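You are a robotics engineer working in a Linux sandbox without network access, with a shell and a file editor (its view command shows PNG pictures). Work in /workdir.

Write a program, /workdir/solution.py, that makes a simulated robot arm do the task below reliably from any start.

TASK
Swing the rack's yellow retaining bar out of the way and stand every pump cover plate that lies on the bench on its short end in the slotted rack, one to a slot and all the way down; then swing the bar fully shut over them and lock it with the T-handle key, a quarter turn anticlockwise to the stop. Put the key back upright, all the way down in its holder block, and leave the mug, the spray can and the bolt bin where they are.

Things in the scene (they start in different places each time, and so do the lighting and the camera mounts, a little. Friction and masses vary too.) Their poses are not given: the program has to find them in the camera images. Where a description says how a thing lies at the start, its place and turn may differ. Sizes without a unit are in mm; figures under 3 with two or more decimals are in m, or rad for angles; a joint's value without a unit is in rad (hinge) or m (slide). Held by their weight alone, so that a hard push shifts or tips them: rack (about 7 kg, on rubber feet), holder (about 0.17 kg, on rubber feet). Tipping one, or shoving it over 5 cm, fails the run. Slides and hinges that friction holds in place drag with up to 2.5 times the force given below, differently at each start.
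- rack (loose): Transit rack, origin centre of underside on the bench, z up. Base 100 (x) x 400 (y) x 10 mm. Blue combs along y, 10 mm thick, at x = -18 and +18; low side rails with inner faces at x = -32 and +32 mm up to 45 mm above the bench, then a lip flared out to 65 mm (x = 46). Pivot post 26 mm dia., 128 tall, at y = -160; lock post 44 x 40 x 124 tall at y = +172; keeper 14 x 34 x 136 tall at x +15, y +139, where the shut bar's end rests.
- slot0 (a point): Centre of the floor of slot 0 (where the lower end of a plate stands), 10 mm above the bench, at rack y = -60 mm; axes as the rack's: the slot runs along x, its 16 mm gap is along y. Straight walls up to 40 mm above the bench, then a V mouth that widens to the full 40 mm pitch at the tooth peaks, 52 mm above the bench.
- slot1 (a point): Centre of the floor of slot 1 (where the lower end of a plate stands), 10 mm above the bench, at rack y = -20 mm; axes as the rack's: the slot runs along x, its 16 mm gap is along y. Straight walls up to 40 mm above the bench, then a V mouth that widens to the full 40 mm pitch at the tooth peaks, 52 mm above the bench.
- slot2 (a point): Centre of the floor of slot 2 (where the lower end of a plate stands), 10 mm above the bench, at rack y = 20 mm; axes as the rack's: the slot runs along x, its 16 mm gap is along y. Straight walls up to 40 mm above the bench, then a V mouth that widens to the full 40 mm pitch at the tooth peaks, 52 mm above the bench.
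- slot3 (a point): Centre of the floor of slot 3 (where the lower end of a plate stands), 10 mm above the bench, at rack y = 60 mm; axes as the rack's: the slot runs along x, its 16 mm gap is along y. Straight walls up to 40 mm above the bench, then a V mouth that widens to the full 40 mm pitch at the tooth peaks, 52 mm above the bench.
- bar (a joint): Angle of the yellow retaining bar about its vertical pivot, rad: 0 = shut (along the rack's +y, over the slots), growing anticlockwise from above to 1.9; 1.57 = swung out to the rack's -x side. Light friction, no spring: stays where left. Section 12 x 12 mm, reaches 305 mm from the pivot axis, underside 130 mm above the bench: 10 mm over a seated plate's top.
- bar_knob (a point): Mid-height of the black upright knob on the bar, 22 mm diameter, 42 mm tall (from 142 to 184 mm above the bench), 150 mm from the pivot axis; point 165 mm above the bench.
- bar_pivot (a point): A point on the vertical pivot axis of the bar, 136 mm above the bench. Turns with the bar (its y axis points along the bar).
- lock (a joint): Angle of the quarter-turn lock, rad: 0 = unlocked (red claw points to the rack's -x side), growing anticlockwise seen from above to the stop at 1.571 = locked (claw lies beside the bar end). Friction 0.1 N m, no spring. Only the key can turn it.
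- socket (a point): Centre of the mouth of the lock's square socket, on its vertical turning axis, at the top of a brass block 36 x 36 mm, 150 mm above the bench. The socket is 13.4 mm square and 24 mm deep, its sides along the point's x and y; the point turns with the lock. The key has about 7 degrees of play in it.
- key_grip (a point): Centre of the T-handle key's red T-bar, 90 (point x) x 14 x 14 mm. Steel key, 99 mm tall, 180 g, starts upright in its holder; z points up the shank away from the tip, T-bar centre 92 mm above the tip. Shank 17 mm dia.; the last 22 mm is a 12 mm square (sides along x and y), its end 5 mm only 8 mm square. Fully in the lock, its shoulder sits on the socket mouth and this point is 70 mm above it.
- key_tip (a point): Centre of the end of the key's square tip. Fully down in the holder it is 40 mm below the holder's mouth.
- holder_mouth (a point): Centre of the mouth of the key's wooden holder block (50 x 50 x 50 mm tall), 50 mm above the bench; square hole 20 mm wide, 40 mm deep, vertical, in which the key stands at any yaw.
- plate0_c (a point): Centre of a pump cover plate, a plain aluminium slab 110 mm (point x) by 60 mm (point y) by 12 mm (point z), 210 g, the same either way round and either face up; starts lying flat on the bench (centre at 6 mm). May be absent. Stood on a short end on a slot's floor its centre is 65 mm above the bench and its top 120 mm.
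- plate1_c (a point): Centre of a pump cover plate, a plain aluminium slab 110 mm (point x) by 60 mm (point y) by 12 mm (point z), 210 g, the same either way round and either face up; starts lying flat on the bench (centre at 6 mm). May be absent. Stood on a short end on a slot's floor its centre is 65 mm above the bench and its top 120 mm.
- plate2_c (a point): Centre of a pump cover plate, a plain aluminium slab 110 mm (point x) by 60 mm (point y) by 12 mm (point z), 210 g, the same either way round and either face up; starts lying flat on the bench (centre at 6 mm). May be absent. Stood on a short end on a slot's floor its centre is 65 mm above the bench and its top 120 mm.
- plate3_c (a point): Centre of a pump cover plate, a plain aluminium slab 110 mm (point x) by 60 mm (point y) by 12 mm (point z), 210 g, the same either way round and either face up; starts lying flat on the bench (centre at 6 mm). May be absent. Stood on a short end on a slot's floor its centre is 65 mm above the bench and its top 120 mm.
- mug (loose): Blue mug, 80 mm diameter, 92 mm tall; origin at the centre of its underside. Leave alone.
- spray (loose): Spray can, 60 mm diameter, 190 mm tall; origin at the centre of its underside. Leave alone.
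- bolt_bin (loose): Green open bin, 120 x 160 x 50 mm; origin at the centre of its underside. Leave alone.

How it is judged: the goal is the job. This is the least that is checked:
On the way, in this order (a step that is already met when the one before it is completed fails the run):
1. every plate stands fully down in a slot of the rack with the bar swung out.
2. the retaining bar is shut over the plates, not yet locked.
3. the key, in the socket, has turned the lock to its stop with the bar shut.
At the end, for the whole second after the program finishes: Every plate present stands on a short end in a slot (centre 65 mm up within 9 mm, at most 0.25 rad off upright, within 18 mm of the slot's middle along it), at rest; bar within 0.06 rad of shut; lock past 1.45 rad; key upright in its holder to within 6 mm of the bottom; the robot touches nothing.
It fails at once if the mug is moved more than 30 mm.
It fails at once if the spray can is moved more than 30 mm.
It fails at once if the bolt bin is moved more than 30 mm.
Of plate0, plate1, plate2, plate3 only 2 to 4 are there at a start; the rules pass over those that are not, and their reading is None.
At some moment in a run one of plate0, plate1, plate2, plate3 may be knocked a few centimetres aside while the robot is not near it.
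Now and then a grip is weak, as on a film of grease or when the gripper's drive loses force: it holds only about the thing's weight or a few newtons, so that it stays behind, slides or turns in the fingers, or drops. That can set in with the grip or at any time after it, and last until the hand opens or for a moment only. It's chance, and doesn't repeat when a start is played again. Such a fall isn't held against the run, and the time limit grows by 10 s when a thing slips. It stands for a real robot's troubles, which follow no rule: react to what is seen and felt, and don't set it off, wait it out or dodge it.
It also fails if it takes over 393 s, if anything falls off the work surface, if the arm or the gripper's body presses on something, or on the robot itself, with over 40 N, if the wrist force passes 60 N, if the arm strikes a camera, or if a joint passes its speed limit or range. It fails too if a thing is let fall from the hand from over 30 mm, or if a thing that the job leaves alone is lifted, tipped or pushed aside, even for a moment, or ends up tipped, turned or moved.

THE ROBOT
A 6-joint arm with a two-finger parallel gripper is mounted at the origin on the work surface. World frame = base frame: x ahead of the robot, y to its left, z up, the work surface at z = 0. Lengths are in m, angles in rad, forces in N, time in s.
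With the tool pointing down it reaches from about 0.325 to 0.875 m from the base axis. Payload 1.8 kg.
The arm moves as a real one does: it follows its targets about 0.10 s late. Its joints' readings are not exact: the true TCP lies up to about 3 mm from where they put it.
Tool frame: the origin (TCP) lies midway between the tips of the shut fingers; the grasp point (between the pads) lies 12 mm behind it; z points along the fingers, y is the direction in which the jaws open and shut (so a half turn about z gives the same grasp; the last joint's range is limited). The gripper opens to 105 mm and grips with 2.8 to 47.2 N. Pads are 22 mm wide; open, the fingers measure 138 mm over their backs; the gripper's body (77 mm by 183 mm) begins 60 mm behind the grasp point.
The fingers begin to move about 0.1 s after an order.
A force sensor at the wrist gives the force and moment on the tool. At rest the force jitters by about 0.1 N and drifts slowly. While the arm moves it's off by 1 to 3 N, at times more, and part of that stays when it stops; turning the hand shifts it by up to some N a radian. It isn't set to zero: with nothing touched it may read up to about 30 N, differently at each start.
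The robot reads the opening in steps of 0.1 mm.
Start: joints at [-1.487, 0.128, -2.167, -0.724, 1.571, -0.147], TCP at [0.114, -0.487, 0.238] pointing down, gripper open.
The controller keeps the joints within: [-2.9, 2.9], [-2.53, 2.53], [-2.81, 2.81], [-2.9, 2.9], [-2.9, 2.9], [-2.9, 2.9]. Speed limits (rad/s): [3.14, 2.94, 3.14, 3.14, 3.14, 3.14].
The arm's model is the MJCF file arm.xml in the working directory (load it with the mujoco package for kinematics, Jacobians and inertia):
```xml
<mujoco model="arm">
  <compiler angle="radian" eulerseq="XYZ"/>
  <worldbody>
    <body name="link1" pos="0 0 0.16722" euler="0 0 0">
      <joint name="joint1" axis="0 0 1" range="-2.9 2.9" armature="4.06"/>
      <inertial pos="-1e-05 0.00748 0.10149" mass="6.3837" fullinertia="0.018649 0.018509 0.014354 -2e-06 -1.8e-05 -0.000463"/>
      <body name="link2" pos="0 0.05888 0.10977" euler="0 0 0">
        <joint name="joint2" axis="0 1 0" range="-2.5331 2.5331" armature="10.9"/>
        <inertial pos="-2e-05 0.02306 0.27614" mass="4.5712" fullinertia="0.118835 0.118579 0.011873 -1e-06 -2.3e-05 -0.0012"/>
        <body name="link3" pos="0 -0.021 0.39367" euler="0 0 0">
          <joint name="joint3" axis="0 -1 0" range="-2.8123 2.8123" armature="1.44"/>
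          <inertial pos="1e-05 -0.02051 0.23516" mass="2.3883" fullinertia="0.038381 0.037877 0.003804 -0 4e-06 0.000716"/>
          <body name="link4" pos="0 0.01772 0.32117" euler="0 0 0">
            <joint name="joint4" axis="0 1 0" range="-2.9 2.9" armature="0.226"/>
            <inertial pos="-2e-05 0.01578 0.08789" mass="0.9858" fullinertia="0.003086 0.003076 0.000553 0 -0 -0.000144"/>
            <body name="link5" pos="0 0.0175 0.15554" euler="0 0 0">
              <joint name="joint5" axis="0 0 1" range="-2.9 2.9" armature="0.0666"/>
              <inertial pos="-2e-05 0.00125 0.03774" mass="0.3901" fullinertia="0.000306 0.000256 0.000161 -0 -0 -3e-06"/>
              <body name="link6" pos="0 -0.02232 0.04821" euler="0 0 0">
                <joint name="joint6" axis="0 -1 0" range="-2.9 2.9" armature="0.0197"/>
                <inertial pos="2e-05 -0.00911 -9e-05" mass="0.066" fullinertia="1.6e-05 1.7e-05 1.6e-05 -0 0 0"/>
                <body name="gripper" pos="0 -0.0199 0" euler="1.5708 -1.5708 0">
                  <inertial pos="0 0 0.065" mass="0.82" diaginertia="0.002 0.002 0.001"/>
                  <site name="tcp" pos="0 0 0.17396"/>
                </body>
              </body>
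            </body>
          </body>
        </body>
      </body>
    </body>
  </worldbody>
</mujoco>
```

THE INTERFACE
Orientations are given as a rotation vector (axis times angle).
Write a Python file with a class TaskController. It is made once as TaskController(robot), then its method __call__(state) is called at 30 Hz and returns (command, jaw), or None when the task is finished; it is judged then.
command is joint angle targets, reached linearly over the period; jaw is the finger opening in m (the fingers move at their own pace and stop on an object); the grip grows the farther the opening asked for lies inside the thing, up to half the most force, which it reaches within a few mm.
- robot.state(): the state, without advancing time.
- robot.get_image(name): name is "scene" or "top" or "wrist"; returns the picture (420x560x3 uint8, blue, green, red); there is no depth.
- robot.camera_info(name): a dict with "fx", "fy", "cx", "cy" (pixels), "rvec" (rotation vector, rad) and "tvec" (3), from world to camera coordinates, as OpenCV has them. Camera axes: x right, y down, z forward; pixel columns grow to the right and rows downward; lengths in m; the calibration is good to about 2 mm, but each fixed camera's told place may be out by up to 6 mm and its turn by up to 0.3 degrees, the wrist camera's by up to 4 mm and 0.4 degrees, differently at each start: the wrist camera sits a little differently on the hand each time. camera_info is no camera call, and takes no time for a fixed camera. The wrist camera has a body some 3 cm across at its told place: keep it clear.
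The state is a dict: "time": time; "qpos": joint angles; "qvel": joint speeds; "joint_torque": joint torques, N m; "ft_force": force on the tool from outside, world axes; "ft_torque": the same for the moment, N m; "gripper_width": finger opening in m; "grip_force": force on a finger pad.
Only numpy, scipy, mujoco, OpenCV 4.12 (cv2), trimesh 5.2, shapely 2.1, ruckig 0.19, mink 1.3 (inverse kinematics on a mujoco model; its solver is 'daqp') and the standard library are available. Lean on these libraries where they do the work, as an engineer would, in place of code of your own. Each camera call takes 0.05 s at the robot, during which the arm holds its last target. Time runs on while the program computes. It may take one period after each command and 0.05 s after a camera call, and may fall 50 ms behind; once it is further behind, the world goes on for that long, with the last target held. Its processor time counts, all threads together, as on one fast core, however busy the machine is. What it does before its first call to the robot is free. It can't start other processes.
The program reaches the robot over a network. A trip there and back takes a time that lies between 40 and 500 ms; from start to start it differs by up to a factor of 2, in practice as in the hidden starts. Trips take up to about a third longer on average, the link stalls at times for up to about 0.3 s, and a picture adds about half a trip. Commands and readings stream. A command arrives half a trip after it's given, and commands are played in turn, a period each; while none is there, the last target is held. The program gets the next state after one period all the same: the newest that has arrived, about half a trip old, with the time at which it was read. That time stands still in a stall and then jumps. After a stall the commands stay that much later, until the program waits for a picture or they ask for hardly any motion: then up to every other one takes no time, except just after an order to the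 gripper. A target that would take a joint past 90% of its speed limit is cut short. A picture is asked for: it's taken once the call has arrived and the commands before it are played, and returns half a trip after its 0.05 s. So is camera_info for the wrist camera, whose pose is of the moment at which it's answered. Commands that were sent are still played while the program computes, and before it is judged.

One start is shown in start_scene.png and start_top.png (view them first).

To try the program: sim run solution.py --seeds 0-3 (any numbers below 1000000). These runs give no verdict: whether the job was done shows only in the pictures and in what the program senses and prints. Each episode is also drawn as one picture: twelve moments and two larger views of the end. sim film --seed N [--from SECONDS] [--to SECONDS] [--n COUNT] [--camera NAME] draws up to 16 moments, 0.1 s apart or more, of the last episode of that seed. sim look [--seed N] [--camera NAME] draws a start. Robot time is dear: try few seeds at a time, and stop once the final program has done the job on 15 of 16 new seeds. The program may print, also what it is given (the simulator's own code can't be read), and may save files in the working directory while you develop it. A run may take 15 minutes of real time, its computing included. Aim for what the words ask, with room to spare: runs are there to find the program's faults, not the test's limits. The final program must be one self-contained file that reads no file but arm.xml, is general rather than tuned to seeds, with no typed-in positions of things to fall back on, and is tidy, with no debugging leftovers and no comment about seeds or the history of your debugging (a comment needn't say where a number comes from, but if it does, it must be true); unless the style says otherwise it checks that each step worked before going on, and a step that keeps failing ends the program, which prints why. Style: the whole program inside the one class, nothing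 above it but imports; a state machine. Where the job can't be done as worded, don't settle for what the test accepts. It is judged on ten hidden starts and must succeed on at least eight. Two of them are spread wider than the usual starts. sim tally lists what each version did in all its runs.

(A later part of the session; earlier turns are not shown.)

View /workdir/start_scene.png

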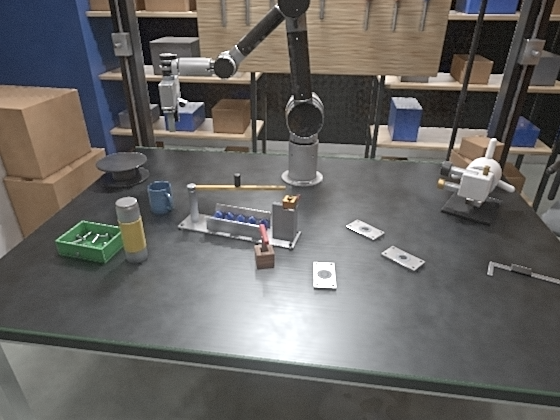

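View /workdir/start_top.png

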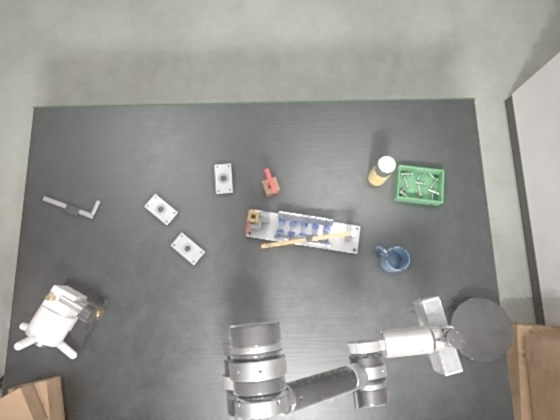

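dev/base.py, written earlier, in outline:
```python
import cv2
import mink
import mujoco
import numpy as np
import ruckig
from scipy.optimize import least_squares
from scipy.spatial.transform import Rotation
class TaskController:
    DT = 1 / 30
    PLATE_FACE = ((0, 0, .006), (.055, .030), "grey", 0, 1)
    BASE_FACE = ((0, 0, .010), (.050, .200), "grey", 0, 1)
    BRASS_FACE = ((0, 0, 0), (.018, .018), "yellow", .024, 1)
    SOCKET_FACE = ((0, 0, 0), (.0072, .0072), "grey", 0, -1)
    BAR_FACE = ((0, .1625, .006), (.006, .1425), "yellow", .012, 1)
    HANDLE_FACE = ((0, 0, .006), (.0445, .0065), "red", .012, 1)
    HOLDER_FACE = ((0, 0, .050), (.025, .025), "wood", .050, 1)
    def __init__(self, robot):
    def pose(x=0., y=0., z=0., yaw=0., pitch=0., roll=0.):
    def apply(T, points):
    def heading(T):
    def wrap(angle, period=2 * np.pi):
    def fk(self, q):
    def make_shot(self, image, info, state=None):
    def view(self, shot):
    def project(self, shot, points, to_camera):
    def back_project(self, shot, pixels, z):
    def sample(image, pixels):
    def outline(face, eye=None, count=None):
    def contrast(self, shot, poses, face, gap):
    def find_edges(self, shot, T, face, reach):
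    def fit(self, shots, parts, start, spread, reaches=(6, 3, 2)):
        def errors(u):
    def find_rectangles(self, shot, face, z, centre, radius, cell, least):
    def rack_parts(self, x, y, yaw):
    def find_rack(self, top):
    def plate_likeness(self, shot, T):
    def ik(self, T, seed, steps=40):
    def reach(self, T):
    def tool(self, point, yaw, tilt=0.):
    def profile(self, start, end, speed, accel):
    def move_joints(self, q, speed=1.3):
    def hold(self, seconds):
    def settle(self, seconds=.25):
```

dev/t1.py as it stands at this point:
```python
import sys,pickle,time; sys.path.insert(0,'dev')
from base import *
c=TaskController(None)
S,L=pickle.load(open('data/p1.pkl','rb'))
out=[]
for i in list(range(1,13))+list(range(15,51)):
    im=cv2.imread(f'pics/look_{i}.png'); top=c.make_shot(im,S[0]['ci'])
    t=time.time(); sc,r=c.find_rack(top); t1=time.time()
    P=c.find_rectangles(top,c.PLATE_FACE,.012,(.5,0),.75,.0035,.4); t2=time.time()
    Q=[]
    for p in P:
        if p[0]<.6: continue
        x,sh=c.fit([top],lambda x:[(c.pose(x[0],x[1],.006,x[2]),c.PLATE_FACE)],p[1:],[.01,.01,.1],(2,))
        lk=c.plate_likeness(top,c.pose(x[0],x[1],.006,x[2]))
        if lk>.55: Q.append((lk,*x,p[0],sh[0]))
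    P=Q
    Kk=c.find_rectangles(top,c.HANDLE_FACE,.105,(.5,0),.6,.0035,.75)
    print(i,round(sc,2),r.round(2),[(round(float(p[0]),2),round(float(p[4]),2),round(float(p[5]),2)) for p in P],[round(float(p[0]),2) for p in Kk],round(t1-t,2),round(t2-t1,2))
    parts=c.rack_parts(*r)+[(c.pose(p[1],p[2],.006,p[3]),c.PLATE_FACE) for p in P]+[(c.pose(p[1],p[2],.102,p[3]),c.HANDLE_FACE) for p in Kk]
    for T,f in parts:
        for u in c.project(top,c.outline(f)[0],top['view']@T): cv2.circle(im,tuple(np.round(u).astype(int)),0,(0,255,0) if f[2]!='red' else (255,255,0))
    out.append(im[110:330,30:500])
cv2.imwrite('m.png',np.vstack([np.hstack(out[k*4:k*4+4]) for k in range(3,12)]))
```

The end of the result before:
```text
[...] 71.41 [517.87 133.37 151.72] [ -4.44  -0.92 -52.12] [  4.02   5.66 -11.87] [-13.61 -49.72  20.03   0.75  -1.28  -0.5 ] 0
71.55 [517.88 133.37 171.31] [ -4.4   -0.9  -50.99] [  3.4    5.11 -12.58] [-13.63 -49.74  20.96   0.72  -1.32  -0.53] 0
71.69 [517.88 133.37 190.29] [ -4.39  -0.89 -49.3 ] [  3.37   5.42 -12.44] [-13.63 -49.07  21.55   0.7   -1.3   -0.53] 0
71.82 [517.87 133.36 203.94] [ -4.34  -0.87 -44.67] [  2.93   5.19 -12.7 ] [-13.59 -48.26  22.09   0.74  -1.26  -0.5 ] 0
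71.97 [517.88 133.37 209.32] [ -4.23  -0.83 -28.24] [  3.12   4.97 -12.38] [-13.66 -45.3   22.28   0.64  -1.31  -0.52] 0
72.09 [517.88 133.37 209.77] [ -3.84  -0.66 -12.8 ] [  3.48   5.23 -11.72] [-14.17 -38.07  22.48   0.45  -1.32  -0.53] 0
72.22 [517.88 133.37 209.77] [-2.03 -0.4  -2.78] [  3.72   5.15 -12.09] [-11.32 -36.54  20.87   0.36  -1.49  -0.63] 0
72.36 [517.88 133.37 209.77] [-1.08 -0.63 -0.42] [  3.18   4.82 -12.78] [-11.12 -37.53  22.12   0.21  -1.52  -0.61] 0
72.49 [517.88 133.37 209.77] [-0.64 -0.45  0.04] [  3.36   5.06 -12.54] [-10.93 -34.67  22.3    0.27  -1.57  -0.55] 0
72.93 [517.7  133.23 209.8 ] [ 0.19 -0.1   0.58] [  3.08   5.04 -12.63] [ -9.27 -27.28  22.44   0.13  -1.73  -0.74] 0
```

```bash
cd /workdir; cat > dev/t5.py <<'E'
import sys,pickle,time; sys.path.insert(0,'dev')
from base import *
np.set_printoptions(precision=2,suppress=True,linewidth=200)
class C(TaskController):
    k1=0
    def project(s,shot,points,T):
        p=s.apply(T,points); n=p[...,:2]/np.maximum(p[...,2:],1e-3); r2=np.minimum((n**2).sum(-1,keepdims=True),2)
        return n*(1+s.k1*r2)*shot['K'][0,0]+shot['K'][:2,2]
c=C(None)
S,L=pickle.load(open('data/p2.pkl','rb')); S1,_=pickle.load(open('data/p1.pkl','rb'))
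top=c.make_shot(S[0]['im'],S[0]['ci']); sc,r=c.find_rack(top); c.make_shot(S[1]['im'],S[1]['ci'],S[1]['st'])
P=[p for p in c.find_rectangles(top,c.PLATE_FACE,.012,(.5,.3),.3,.0035,.9)]
k=c.find_rectangles(top,c.HANDLE_FACE,.105,(.5,0),.6,.0035,.6)[0]
A=[c.make_shot(s['im'],s['ci'],s['st']) for s in S[2:13]+S1[3:11]]
H0=c.hand_eye.copy(); K0=A[0]['K'].copy()
def parts(x):
    c.hand_eye=H0@c.pose(*x[:6]); c.joint_offset=x[6:12]; c.k1=x[26]
    for w in A: w['K']=K0+np.array([[x[12],0,x[13]],[0,x[12],x[14]],[0,0,0]])
    rack=c.pose(x[15],x[16],0,x[17]); so=rack@c.pose(x[18],.172+x[19],.15+x[20],x[21])
    return [(rack,c.BASE_FACE),(so,c.BRASS_FACE),(so,((0,0,0),(.0067+x[27],)*2,'grey',0,-1)),(c.pose(*x[22:26]),c.HANDLE_FACE)]+[(c.pose(x[28+3*i],x[29+3*i],.006,x[30+3*i]),c.PLATE_FACE) for i in range(len(P))]
ref=None
for idx,jo,kk in[(range(19),1,1),(range(19),1,1e-6),(range(19),1e-6,1e-6),(range(11),1,1e-6),([0,2,3,5,6,8,9],1,1e-6),([0,2,5,8],1,1e-6),([0,2,4,5,6,8,10],1,1e-6)]:
    W=[A[i] for i in idx]
    x0=np.r_[np.zeros(15),r,0,0,0,0,k[1],k[2],.102,k[3],0,0,np.ravel([p[1:] for p in P])]
    sp=np.r_[[.003]*3,[.005]*3,np.ones(6)*.002*jo,np.ones(3)*2*kk,.02,.02,.1,.002*kk,.002*kk,.002*kk,.05,.02,.02,.003,.1,.03*kk,.001,[.02,.02,.1]*len(P)]
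    t=time.time(); x,sh=c.fit(W,parts,x0,sp,(10,5,2,2)); pp=parts(x)
    print('t',round(time.time()-t,1),'he',x[:6]*1e3,'jo',x[6:12]*1e3,'K',x[12:15],x[26:28]*1e3,'rack',x[15:18]*1e3,'sock',x[18:22]*1e3,'key',x[22:26]*1e3)
    print(' med',np.array([np.median(e) for e in c.last[1]]),'mad',np.array([np.median(abs(e-np.median(e))) for e in c.last[1]]))
    qs=[c.reach(c.tool(pp[1][0][:3,3],0)@c.pose(0,0,-.08)),c.reach(c.tool(pp[3][0][:3,3],0)),c.reach(pp[0][0]@c.tool((0,0,.1),1.57,-.55)),c.reach(pp[0][0]@c.tool((0,0,.1),-1.57,-.55)),c.reach(c.tool((.5,.3,.01),-1.57,1.))]
    c.joint_offset=np.zeros(6); o=np.array([(c.fk(q)@c.pose(0,0,.08*(i==0)))[:3,3] for i,q in enumerate(qs)])*1e3
    if ref is None: ref=o
    print('  d',*(o-ref))
E
OMP_NUM_THREADS=1 python dev/t5.py
```

```text
t 5.9 he [-3.28 -2.36  0.64  5.64  3.27  0.94] jo [-0.01 -2.14 -3.58 -3.17 -4.55  0.08] K [-0.08 -0.45  0.21] [-1.13  0.  ] rack [ 546.51 -233.53 -190.65] sock [-0.05  0.38  0.34 66.35] key [703.84  44.93 103.29 107.77]
 med [ 0.08  0.1  -1.39  0.24 -0.19 -0.17 -0.45 -0.38] mad [0.25 0.48 0.41 0.35 0.18 0.17 0.26 0.18]
  d [0. 0. 0.] [0. 0. 0.] [0. 0. 0.] [0. 0. 0.] [0. 0. 0.]
t 5.8 he [-3.1  -2.25 -0.01  5.34  4.24  1.66] jo [-0.01 -0.56 -2.5  -2.77 -3.95  0.09] K [ 0. -0. -0.] [-0.  0.] rack [ 546.76 -233.16 -190.36] sock [-0.   0.  -0.  66.5] key [704.06  45.13 103.11 108.09]
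 med [ 0.1   0.12 -1.32  0.25 -0.21 -0.17 -0.45 -0.39] mad [0.26 0.46 0.43 0.34 0.18 0.17 0.24 0.19]
  d [-0.07 -0.12  0.16] [0.09 0.09 0.55] [0.06 0.32 0.73] [0.05 0.4  0.53] [ 0.1  -0.04  0.71]
t 4.1 he [-4.29 -2.04  0.3   4.13  7.87  2.72] jo [-0. -0. -0.  0.  0.  0.] K [-0.  0.  0.] [-0.  0.] rack [ 547.93 -231.67 -187.57] sock [ 0.   -0.   -0.   59.88] key [704.42  46.68 103.26 111.39]
 med [ 0.03  0.02 -1.2   0.25 -0.25 -0.16 -0.4  -0.46] mad [0.31 0.52 0.42 0.35 0.22 0.19 0.25 0.23]
  d [-0.    0.4  -0.08] [-0.01  0.79  0.6 ] [0.37 1.33 1.29] [0.28 1.67 0.02] [ 0.52 -0.54  0.9 ]
t 3.8 he [-3.04 -2.3   0.74  4.77  4.05  2.1 ] jo [-0.01 -2.38 -2.93 -1.31 -4.08  0.09] K [-0.  0.  0.] [-0. -0.] rack [ 546.38 -233.11 -190.76] sock [-0.    0.   -0.   69.27] key [703.7   45.13 103.13 110.73]
 med [ 0.14  0.06 -1.5   0.1  -0.17 -0.09 -0.28 -0.34] mad [0.29 0.35 0.43 0.32 0.19 0.14 0.12 0.13]
  d [ 0.02 -0.14 -0.4 ] [-0.08  0.11 -0.23] [-0.2   0.36  0.1 ] [-0.13  0.31 -0.14] [ 0.15  0.03 -0.2 ]
t 3.2 he [-2.77 -2.41  0.57  5.04  3.2   2.1 ] jo [-0.01 -1.91 -1.29 -0.67 -4.39  0.08] K [ 0.  0. -0.] [0. 0.] rack [ 546.91 -233.42 -191.6 ] sock [-0.   -0.    0.   63.24] key [704.38  44.83 103.48 111.43]
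 med [ 0.09 -0.02 -1.29  0.16 -0.21 -0.08 -0.   -0.18] mad [0.23 0.37 0.5  0.41 0.18 0.1  0.02 0.16]
  d [ 0.16 -0.25 -0.74] [ 0.09 -0.12 -0.11] [-0.2   0.3  -0.05] [-0.    0.41 -0.31] [-0.31 -0.27 -0.35]
t 2.1 he [-3.07 -3.05  1.23  6.73  3.93  0.93] jo [ 0.03 -6.78 -5.17 -0.66 -5.57  0.06] K [ 0. -0.  0.] [-0.  0.] rack [ 545.39 -233.54 -192.87] sock [-0.    0.    0.   59.58] key [703.32  44.59 103.18 111.19]
 med [ 0.08 -0.16 -1.3   0.01 -0.26  0.03   nan -0.  ] mad [0.16 0.43 0.65 0.42 0.2  0.1   nan 0.09]
  d [ 0.22 -0.41 -1.8 ] [-0.07 -0.16 -2.19] [-0.75  0.04 -1.8 ] [-0.55 -0.27 -1.66] [-0.03  0.16 -2.31]
t 3.1 he [-2.88 -2.48  0.77  5.82  3.61  1.95] jo [-0.   -2.75 -2.32  0.23 -4.83  0.07] K [-0.  0. -0.] [ 0. -0.] rack [ 546.18 -233.36 -190.93] sock [ 0.    0.    0.   67.18] key [703.69  44.75 102.92 112.56]
 med [ 0.12  0.05 -1.45  0.2  -0.17 -0.11 -0.29 -0.31] mad [0.23 0.44 0.43 0.39 0.23 0.16 0.11 0.11]
  d [ 0.01 -0.21 -0.57] [-0.09 -0.12 -0.64] [-0.44  0.27 -0.06] [-0.22  0.15 -0.27] [ 0.02  0.07 -0.59]
numpy/_core/fromnumeric.py:3860: RuntimeWarning: Mean of empty slice.
  return _methods._mean(a, axis=axis, dtype=dtype,
numpy/_core/_methods.py:144: RuntimeWarning: invalid value encountered in scalar divide
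  ret = ret.dtype.type(ret / rcount)
```

```bash
cd /workdir; cat > solution.py <<'E'
import itertools

import cv2
import mink
import mujoco
import numpy as np
import ruckig
from scipy.optimize import least_squares
from scipy.spatial.transform import Rotation


class TaskController:
    """Racks the cover plates, shuts and locks the bar, and puts the key back.

    A state machine: each state_* method is a generator that yields once per control period and
    returns the name of the next state. Poses are 4x4 transforms; units are m, rad, N and s.
    """

    DT = 1 / 30
    TRAVEL_Z = .215             # TCP height that clears the knob and the spray can
    STAND_TILT = 1.01           # a plate gripped at this tilt stands upright with the hand 32 degrees off vertical
    STAND_OFFSET = .038         # from the plate's centre to that grip
    PLATE_OPENING = .076
    SLOT_Y = (-.060, -.020, .020, .060)
    KEY_LENGTH = .092           # from the centre of the T-bar to the tip
    KEY_PLAY = .124
    BAR_OPEN = 1.57
    LOCKED = 1.571

    # Rectangles sought in the pictures: centre, half sizes, colour channel, depth of the sides
    # that share the colour, polarity (1: stronger inside, -1: weaker inside, 0: either).
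    PLATE_FACE = ((0, 0, .006), (.055, .030), "grey", 0, 1)
    HELD_FACE = ((0, 0, .006), (.055, .030), "grey", 0, 0)
    END_FACE = ((0, 0, .110), (.030, .006), "grey", 0, 0)
    BASE_FACE = ((0, 0, .010), (.050, .200), "grey", 0, 1)
    BRASS_FACE = ((0, 0, 0), (.018, .018), "yellow", .024, 1)
    SOCKET_FACE = ((0, 0, 0), (.0076, .0076), "grey", 0, -1)
    CLAW_FACE = ((-.036, .013, -.008), (.014, .005), "red", .012, 1)
    BAR_FACE = ((0, .1625, .006), (.006, .1425), "yellow", .012, 1)
    HANDLE_FACE = ((0, 0, .006), (.0448, .0068), "red", .012, 1)
    HOLDER_FACE = ((0, 0, .050), (.025, .025), "wood", .050, 1)
    HOLE_FACE = ((0, 0, .050), (.010, .010), "grey", 0, -1)

    # Capsules around the arm: body, from, to, radius.
    LINKS = (("link1", (0, 0, -.10), (0, 0, .11), .085), ("link2", (0, -.13, 0), (0, .05, 0), .085),
             ("link2", (0, .03, 0), (0, .03, .39), .060), ("link3", (0, -.06, 0), (0, .07, 0), .080),
             ("link3", (0, -.02, 0), (0, -.02, .32), .050), ("link4", (0, -.05, 0), (0, .03, 0), .050),
             ("link4", (0, .0175, 0), (0, .0175, .19), .042), ("link5", (0, -.02, .048), (0, .035, .048), .040))
    # Boxes as centre and half sizes: the gripper's body in the tool frame, the rack in its own.
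    BODY = ((0, 0, -.123), (.0385, .0915, .051))
    RACK = (((0, 0, .005), (.050, .200, .005)), ((0, 0, .0325), (.048, .105, .0325)),
            ((0, -.160, .074), (.015, .015, .074)), ((0, .172, .075), (.022, .020, .075)),
            ((.015, .139, .068), (.007, .017, .068)), ((-.034, .185, .136), (.018, .007, .007)))

    def __init__(self, robot):
        cv2.setNumThreads(1)
        self.robot = robot
        self.model = mujoco.MjModel.from_xml_path("arm.xml")
        self.data = mujoco.MjData(self.model)
        self.config = mink.Configuration(self.model)
        self.task = mink.FrameTask("tcp", "site", 1.0, 0.3, lm_damping=0.05)
        self.limits = [mink.ConfigurationLimit(self.model)]

        self.state = self.q = self.home = None
        self.jaw = .105
        self.trips = [.3]
        self.cameras = {}
        self.joint_offset = np.zeros(6)
        self.hand_eye = None
        self.top_shift = np.eye(4)

        self.top = self.clutter = None
        self.rack = self.holder = self.key = None
        self.bar = self.lock = 0.
        self.lying = []             # plates on the bench
        self.phantoms = []          # places where a plate seemed to lie but did not
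        self.seated = set()
        self.total = 0
        self.plate = self.grasp = self.slot = None
        self.held = None            # pose of the held thing in the tool frame

        self.tries = {}
        self.phase = "survey"
        self.steps = self.state_survey()

    # ------------------------------------------------------------------ state machine

    def __call__(self, state):
        self.state = state
        if self.q is None:
            self.q = self.home = np.array(state["qpos"])
        while self.phase not in ("done", "failed"):
            try:
                next(self.steps)
                return self.q, self.jaw
            except StopIteration as result:
                self.phase = result.value
                self.say(self.phase)
                if self.phase != "done":
                    self.steps = getattr(self, "state_" + self.phase)()
            except RuntimeError as reason:
                self.say(f"giving up in {self.phase}: {reason}")
                self.phase = "failed"
        return None

    def say(self, text):
        print(f"[{self.state['time']:5.1f} s] {text}")

    def retry(self, reason, phase, limit=3):
        """Counts a setback and names the state that deals with it; too many end the program."""
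        self.tries[reason] = self.tries.get(reason, 0) + 1
        if self.tries[reason] > limit:
            raise RuntimeError(f"{reason}, {self.tries[reason]} times")
        self.say(reason)
        return phase

    # ------------------------------------------------------------------ states: the scene

    def state_survey(self):
        """Finds the rack, the key and the plates roughly, from above."""
        self.top = yield from self.look("top")
        yield from self.look("wrist")
        self.rack = self.find_rack(self.top)
        keys = self.find_rectangles(self.top, self.HANDLE_FACE, .108, (.5, 0), .55, .0035, .45)
        if self.rack is None or not keys:
            return self.retry("the rack or the key is not in sight", "survey")
        self.key = self.pose(*keys[0][1:3], .102, keys[0][3])
        self.holder = self.pose(*keys[0][1:3])
        self.measure_bar(self.top)
        self.update_plates(self.top)
        self.clutter = self.find_clutter(self.top)
        return "calibrate"

    def state_calibrate(self):
        """Views the rack from several sides and solves for it, the camera mounts and the joint offsets."""
        yaw = self.heading(self.rack)
        middle, socket = self.apply(self.rack, [(0, 0, .05), (0, .172, .15)])
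        views = [(middle, yaw - 1.57, .34, -.52), (socket, yaw - 1.57, .23, 0), (middle, yaw, .43, 0),
                 (self.key[:3, 3], self.azimuth(self.key), .28, 0), (socket, yaw + 1.57, .23, 0),
                 (middle, yaw + 1.57, .34, -.52)]
        if self.lying:
            nearest = min(self.lying, key=lambda T: abs(self.radius(T) - .55))
            views.insert(4, (nearest[:3, 3], self.azimuth(nearest) + 1.57, .40, .5))
        shots = []
        for view in views:
            T = self.aim(*view)
            if self.reach(T) is not None:
                yield from self.travel(T)
                shots.append((yield from self.look()))
        if not self.calibrate(shots):
            return self.retry("the pictures of the rack do not agree", "survey", 1)
        return "open_bar"

    # ------------------------------------------------------------------ states: the bar

    def state_open_bar(self):
        yield from self.swing_bar(self.BAR_OPEN)
        if self.bar < self.BAR_OPEN - .12:
            return self.retry("the bar did not swing out", "open_bar")
        return "choose_plate"

    def state_shut_bar(self):
        yield from self.swing_bar(-.03)
        if self.bar > .012:
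            return self.retry("the bar did not shut", "shut_bar")
        return "pick_key"

    def swing_bar(self, goal):
        """Leads the knob round between nearly shut fingers, then measures where the bar is."""
        def at(angle, z=.157):
            return self.pivot(angle) @ self.tool((0, .150, z - .136), -np.pi / 2)

        start = self.bar
        self.jaw = .05
        yield from self.travel(at(start, self.TRAVEL_Z))
        if (yield from self.line(at(start), .08, force=10, lead=.02)):
            width = yield from self.grip(.010)
            if width > .013:
                self.jaw = width + .002
                yield from self.settle(.3)
                near = goal + .09 * np.sign(start - goal) if abs(goal - start) > .09 else start
                if (yield from self.follow(lambda u: at(start + u * (near - start)), .10, force=15)):
                    yield from self.follow(lambda u: at(near + u * (goal - near)), .03, force=9,
                                           lead=.004 if goal < start else None)
            self.jaw = .05
            yield from self.hold(.4)
        yield from self.rise()
        if goal < start:
            yield from self.travel(self.aim(self.apply(self.rack, (0, .08, .14)), self.heading(self.rack) - 1.57, .24))
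        self.measure_bar((yield from self.look()))

    # ------------------------------------------------------------------ states: the plates

    def state_choose_plate(self):
        """Picks the next plate and a grasp; when none is in sight, looks again with the arm out of the way."""
        self.update_plates((yield from self.look("top")))
        if not self.lying:
            self.jaw = .105
            yield from self.travel(self.raised(self.fk(self.home), .06))
            self.update_plates((yield from self.look("top")))
        if not self.lying:
            return "check_rack"
        if len(self.seated) == len(self.SLOT_Y):
            raise RuntimeError("a plate is left over with every slot taken")
        for grasps in (self.standing_grasps(), self.moving_grasps()):
            for grasp, plate in itertools.product(grasps, sorted(self.lying, key=lambda T: T[1, 3])):
                if self.can_grasp(plate, grasp):
                    self.plate, self.grasp = plate, grasp
                    return "pick_plate"
        raise RuntimeError("there is no room to grip a plate")

    def state_pick_plate(self):
        self.jaw = self.PLATE_OPENING
        yield from self.travel(self.approach(self.plate, self.grasp)[0])
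        shot = yield from self.look()
        self.lying = [T for T in self.lying if T is not self.plate]
        found = self.find_plates(shot, self.plate[:2, 3], .16, .002, .7)
        plate = min(found, key=lambda T: self.distance(T, self.plate), default=None)
        if plate is None or self.distance(plate, self.plate) > .02:
            self.phantoms.append(self.plate)
            self.remember(found)
            yield from self.rise()
            return self.retry("a plate is not where it was seen", "choose_plate", 6)
        if plate[:2, 0] @ self.plate[:2, 0] < 0:
            plate = plate @ self.pose(yaw=np.pi)
        self.remember([T for T in found if T is not plate])
        self.plate = plate
        if not self.can_grasp(plate, self.grasp, slack=.002):
            self.lying.append(plate)
            return self.retry("a close look ruled out the grasp", "choose_plate", 6)

        _, above, target = self.approach(plate, self.grasp)
        down = (yield from self.line(above, .22, force=12)) and (yield from self.line(target, .04, force=8, lead=.006))
        if not down and self.tcp()[2, 3] < target[2, 3] + .002:
            down = True
            yield from self.line(self.raised(self.tcp(), .001), .03)
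        if down:
            width = yield from self.grip(.050)
            if abs(width - .060) < .002 and self.state["grip_force"] > 15:
                self.held = np.linalg.inv(self.tcp()) @ plate
                return "lift_plate"
        yield from self.let_go(self.PLATE_OPENING)
        return self.retry("no firm grip on the plate", "choose_plate", 6)

    def state_lift_plate(self):
        """Lifts the plate clear of the bench and makes sure that it came along unturned."""
        yield from self.line(self.raised(self.fk(self.q), .024), .10)
        slip = yield from self.check_held_plate()
        if slip is None:
            return "lost_plate"
        if slip > .008:
            return self.retry("the plate slipped in the fingers", "lay_down", 8)
        return "carry_plate" if self.grasp in self.standing_grasps() else "move_plate"

    def state_move_plate(self):
        """Lays the plate down where it can be gripped for standing up."""
        place, path = self.plan_new_place()
        for T in path[:-1]:
            yield from self.line(T, .22)
        self.plate = place
        if (yield from self.check_held_plate()) is None:
            return "lost_plate"
        return self.retry("the plate had to be moved first", "lay_down", 10)

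    def state_lay_down(self):
        """Puts the held plate flat at self.plate; if it hangs, lands its low end and lets it pivot."""
        target = self.approach(self.plate, self.grasp)[2]
        if self.distance(self.fk(self.q), target) > .03 or self.fk(self.q)[2, 3] > .15:
            yield from self.rise()
            yield from self.travel(self.raised(target, self.TRAVEL_Z))
            if (yield from self.check_held_plate()) is None:
                return "lost_plate"
        sag = np.arcsin(np.clip(-(target @ self.held)[2, 0] * self.grasp[0], -1, 1))
        hinge = self.plate @ self.pose(.055 * np.sign(sag) * self.grasp[0], 0, -.006)
        pad = self.apply(np.linalg.inv(self.held), (-.008, 0, -.008))

        def at(u):
            plate = hinge @ self.pose(pitch=(1 - u) * sag * self.grasp[0]) @ np.linalg.inv(hinge) @ self.plate
            T = target.copy()
            T[:3, 3] = self.apply(plate, pad) - target[:3, :3] @ (-.008, 0, -.008) + (0, 0, .001)
            T[2, 3] = max(T[2, 3], target[2, 3] + .001)
            return T

        yield from self.line(self.raised(at(0), .008), .15, force=8)
        yield from self.line(at(0), .04, force=8, lead=.006)
        if abs(sag) > .05:
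            yield from self.follow(at, .06, force=20, lead=.012)
        self.lying.append(self.plate)
        yield from self.let_go(self.PLATE_OPENING)
        return "choose_plate"

    def state_carry_plate(self):
        """Turns the plate upright over a free slot."""
        plan = self.plan_slot()
        if plan is None:
            return self.retry("no slot can be reached with this grip", "lay_down")
        self.slot, seat = plan
        yield from self.rise()
        yield from self.travel(self.raised(seat @ np.linalg.inv(self.held), .125), 1.1)
        slip = yield from self.check_held_plate()
        if slip is None:
            return "lost_plate"
        if slip > .008:
            return self.retry("the plate slipped on the way", "carry_plate", 6)
        return "insert_plate"

    def state_insert_plate(self):
        plan = self.plan_slot()
        if plan is None:
            return self.retry("no slot can be reached with this grip", "lay_down")
        self.slot, seat = plan
        target = seat @ np.linalg.inv(self.held)
        yield from self.travel(self.raised(target, .125))
        if (yield from self.line(self.raised(target, .060), .12, force=8)):
            yield from self.line(self.raised(target, .010), .04, force=12, lead=.012)
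        if self.tcp()[2, 3] < target[2, 3] + .014:
            yield from self.line(target, .03, force=8, lead=.004)
        if self.state["gripper_width"] > .057 and self.tcp()[2, 3] > target[2, 3] + .008:
            yield from self.line(self.raised(target, .125), .10)
            if (yield from self.check_held_plate()) is None:
                return "lost_plate"
            return self.retry("the plate jammed above the slot's floor", "insert_plate", 5)
        yield from self.let_go(.080)
        yield from self.view_slots()
        if self.slot not in self.seated:
            return self.retry("the plate is not seen standing in its slot", "choose_plate")
        return "choose_plate"

    def state_lost_plate(self):
        yield from self.let_go(self.PLATE_OPENING)
        self.phantoms = []
        return self.retry("the plate left the fingers", "choose_plate", 6)

    def state_check_rack(self):
        """With the bench clear, every plate that was seen must be standing in the rack."""
        yield from self.view_slots()
        if len(self.seated) < max(self.total, 2):
            self.phantoms = []
            return self.retry("a plate is neither on the bench nor in a slot", "choose_plate", 1)
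        return "shut_bar"

    def view_slots(self):
        yaw = self.heading(self.rack)
        yaw += np.copysign(np.pi / 2, self.wrap(self.heading(self.fk(self.q)) - yaw))
        yield from self.travel(self.aim(self.apply(self.rack, (0, 0, .12)), yaw, .26))
        shot = yield from self.look()
        self.seated = {slot for slot in range(len(self.SLOT_Y)) if self.is_seated(shot, slot)}

    def check_held_plate(self):
        """Measures the plate in the fingers. Returns how far its ends have moved, or None if it is gone."""
        shot = yield from self.look()
        if self.state["gripper_width"] < .056:
            return None
        before, self.held = self.held, self.find_held_plate(shot)
        ends = [(-.055, 0, 0), (.055, 0, 0)]
        return np.linalg.norm(self.apply(before, ends) - self.apply(self.held, ends), axis=1).max()

    # ------------------------------------------------------------------ states: the key

    def state_pick_key(self):
        """Measures the standing key from both sides and lifts it by the middle of its T-bar."""
        yaw = self.nearest_yaw(self.key, self.heading(self.key), np.pi)
        shots = []
        self.jaw = .105
        for side in (-.07, .07):
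            T = self.aim(self.key[:3, 3], yaw, self.key[2, 3] * 0 + .27) @ self.pose(0, side)
            yield from self.travel(T)
            shots.append((yield from self.look()))
        if not self.measure_key(shots):
            return self.retry("the key is not where it was", "find_key")
        target = self.tool(self.key[:3, 3], yaw + self.wrap(self.heading(self.key) - yaw, np.pi)) @ self.pose(z=.014)
        self.jaw = .04
        yield from self.line(self.raised(target, .05), .2)
        if (yield from self.line(target, .06, force=8, lead=.02)):
            width = yield from self.grip(.006)
            if abs(width - .014) < .002 and self.state["grip_force"] > 15:
                self.held = np.linalg.inv(self.tcp()) @ self.key
                self.held[1, 3] = 0
                yield from self.line(self.raised(target, .015), .05, force=15)
                if (yield from self.check_held_key()) < .003:
                    yield from self.line(self.raised(target, .05), .08, force=15)
                    return "insert_key"
                yield from self.line(target, .03, force=6, lead=.004)
        yield from self.let_go(.04)
        return self.retry("no firm grip on the key", "pick_key", 4)

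    def state_insert_key(self):
        yaw = self.nearest_yaw(self.socket(), self.heading(self.socket()) + .8, np.pi / 2) - .8
        yield from self.line(self.raised(self.fk(self.q), max(.275 - self.fk(self.q)[2, 3], 0)), .2)
        yield from self.travel(self.aim(self.socket()[:3, 3], yaw, .27))
        self.measure_lock((yield from self.look()))
        yaw += self.wrap(self.heading(self.socket()) - yaw, np.pi / 2)
        if (yield from self.check_held_key()) == np.inf:
            return "lost_key"
        if not (yield from self.seat_key(self.socket()[:3, 3], yaw, .022, .0016)):
            return self.retry("the key did not enter the socket", "stow_key")
        return "turn_key"

    def state_turn_key(self):
        """Turns to the stop, backs off into the play, draws the key and looks at the lock."""
        start, socket = self.fk(self.q), self.socket()
        sweep = self.LOCKED - self.lock + self.KEY_PLAY + .05

        def at(angle):
            return socket @ self.pose(yaw=angle) @ np.linalg.inv(socket) @ start

        yield from self.follow(lambda u: at(u * (sweep - .2)), .10, force=25, torque=.9)
        yield from self.follow(lambda u: at(sweep - .2 + u * .2), .03, force=25, torque=.9)
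        yield from self.follow(lambda u: at(sweep - u * (self.KEY_PLAY + .04)), .06)
        yield from self.line(self.raised(self.fk(self.q), .045), .04, force=25, lead=.015)
        yield from self.travel(self.aim(socket[:3, 3], self.heading(self.fk(self.q)), .27))
        self.measure_lock((yield from self.look()))
        if (yield from self.check_held_key()) == np.inf:
            return "lost_key"
        if self.lock < self.LOCKED - .04:
            return self.retry("the lock is short of its stop", "insert_key")
        return "stow_key"

    def state_stow_key(self):
        yaw = self.nearest_yaw(self.holder, self.heading(self.fk(self.q)), np.pi)
        yield from self.travel(self.aim(self.apply(self.holder, (0, 0, .05)), yaw, .37))
        self.measure_holder([(yield from self.look())])
        if (yield from self.check_held_key()) == np.inf:
            return "lost_key"
        if not (yield from self.seat_key(self.apply(self.holder, (0, 0, .05)), yaw, .040, .002)):
            return self.retry("the key did not enter the holder", "stow_key", 1)
        self.key = self.pose(*self.holder[:2, 3], .102, yaw)
        yield from self.let_go(.04)
        return "check_key" if self.lock > self.LOCKED - .04 else "pick_key"

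    def state_check_key(self):
        shots = []
        self.jaw = .105
        for side in (-.07, .07):
            yield from self.travel(self.aim(self.key[:3, 3], self.heading(self.fk(self.q)), .27) @ self.pose(0, side))
            shots.append((yield from self.look()))
        if not self.measure_key(shots):
            return self.retry("the key is not where it was", "find_key")
        if self.key[2, 3] > .106:
            return self.retry("the key is not all the way down", "pick_key")
        return "done"

    def state_lost_key(self):
        yield from self.let_go(.105)
        return self.retry("the key left the fingers", "find_key")

    def state_find_key(self):
        yield from self.look("top")
        yield from self.look("scene")
        raise RuntimeError("the key is lost")

    def seat_key(self, mouth, yaw, depth, step):
        """Lowers the key into a hole, feeling round the expected place if it lands on the rim."""
        upright = self.tool((0, 0, 0), yaw) @ self.held
        turn = yaw + self.wrap(self.heading(upright) - yaw, np.pi) * 0
        key = self.pose(*mouth, turn + (0 if upright[:2, 0] @ (np.cos(yaw), np.sin(yaw)) > 0 else np.pi))
        target = key @ self.pose(z=self.KEY_LENGTH - depth) @ np.linalg.inv(self.held)
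        yield from self.line(self.raised(target, depth + .02), .15)
        clear = depth + .004
        for dx, dy in ((0, 0), (1, 0), (-1, 0), (0, 1), (0, -1), (2, 0), (-2, 0), (1, 1), (-1, -1), (1, -1), (-1, 1)):
            T = target @ self.pose(dx * step, dy * step)
            yield from self.line(self.raised(T, clear), .04)
            yield from self.settle()
            yield from self.line(T, .03, force=8, lead=.0035)
            self.say(f"key depth short {self.tcp()[2, 3] - T[2, 3]:.4f} {self.state['ft_force'].round(1)} {(self.tcp()[:3,3]-T[:3,3]).round(4)}")
            if self.tcp()[2, 3] < T[2, 3] + .003:
                return True
            yield from self.line(self.raised(T, clear), .04)
        yield from self.line(self.raised(target, depth + .03), .10)
        return False

    def check_held_key(self):
        """Measures the key in the fingers. Returns how far it has moved: infinite if it is gone."""
        shot = yield from self.look()
        if self.state["gripper_width"] < .010:
            return np.inf
        tcp = self.fk(shot["q"])
        x, share = self.fit([shot], lambda x: [(tcp @ self.pose(x[0], 0, x[1]) @ self.held, self.HANDLE_FACE)],
                            (0, 0), (.003, .003), (10, 5, 2))
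        self.say(f"held key {x.round(4)} {share.round(2)}")
        return np.hypot(*x)

    # ------------------------------------------------------------------ grasp planning

    def standing_grasps(self):
        """Grasps as (side, offset, tilt): the hand leans back from the plate's +x or -x end."""
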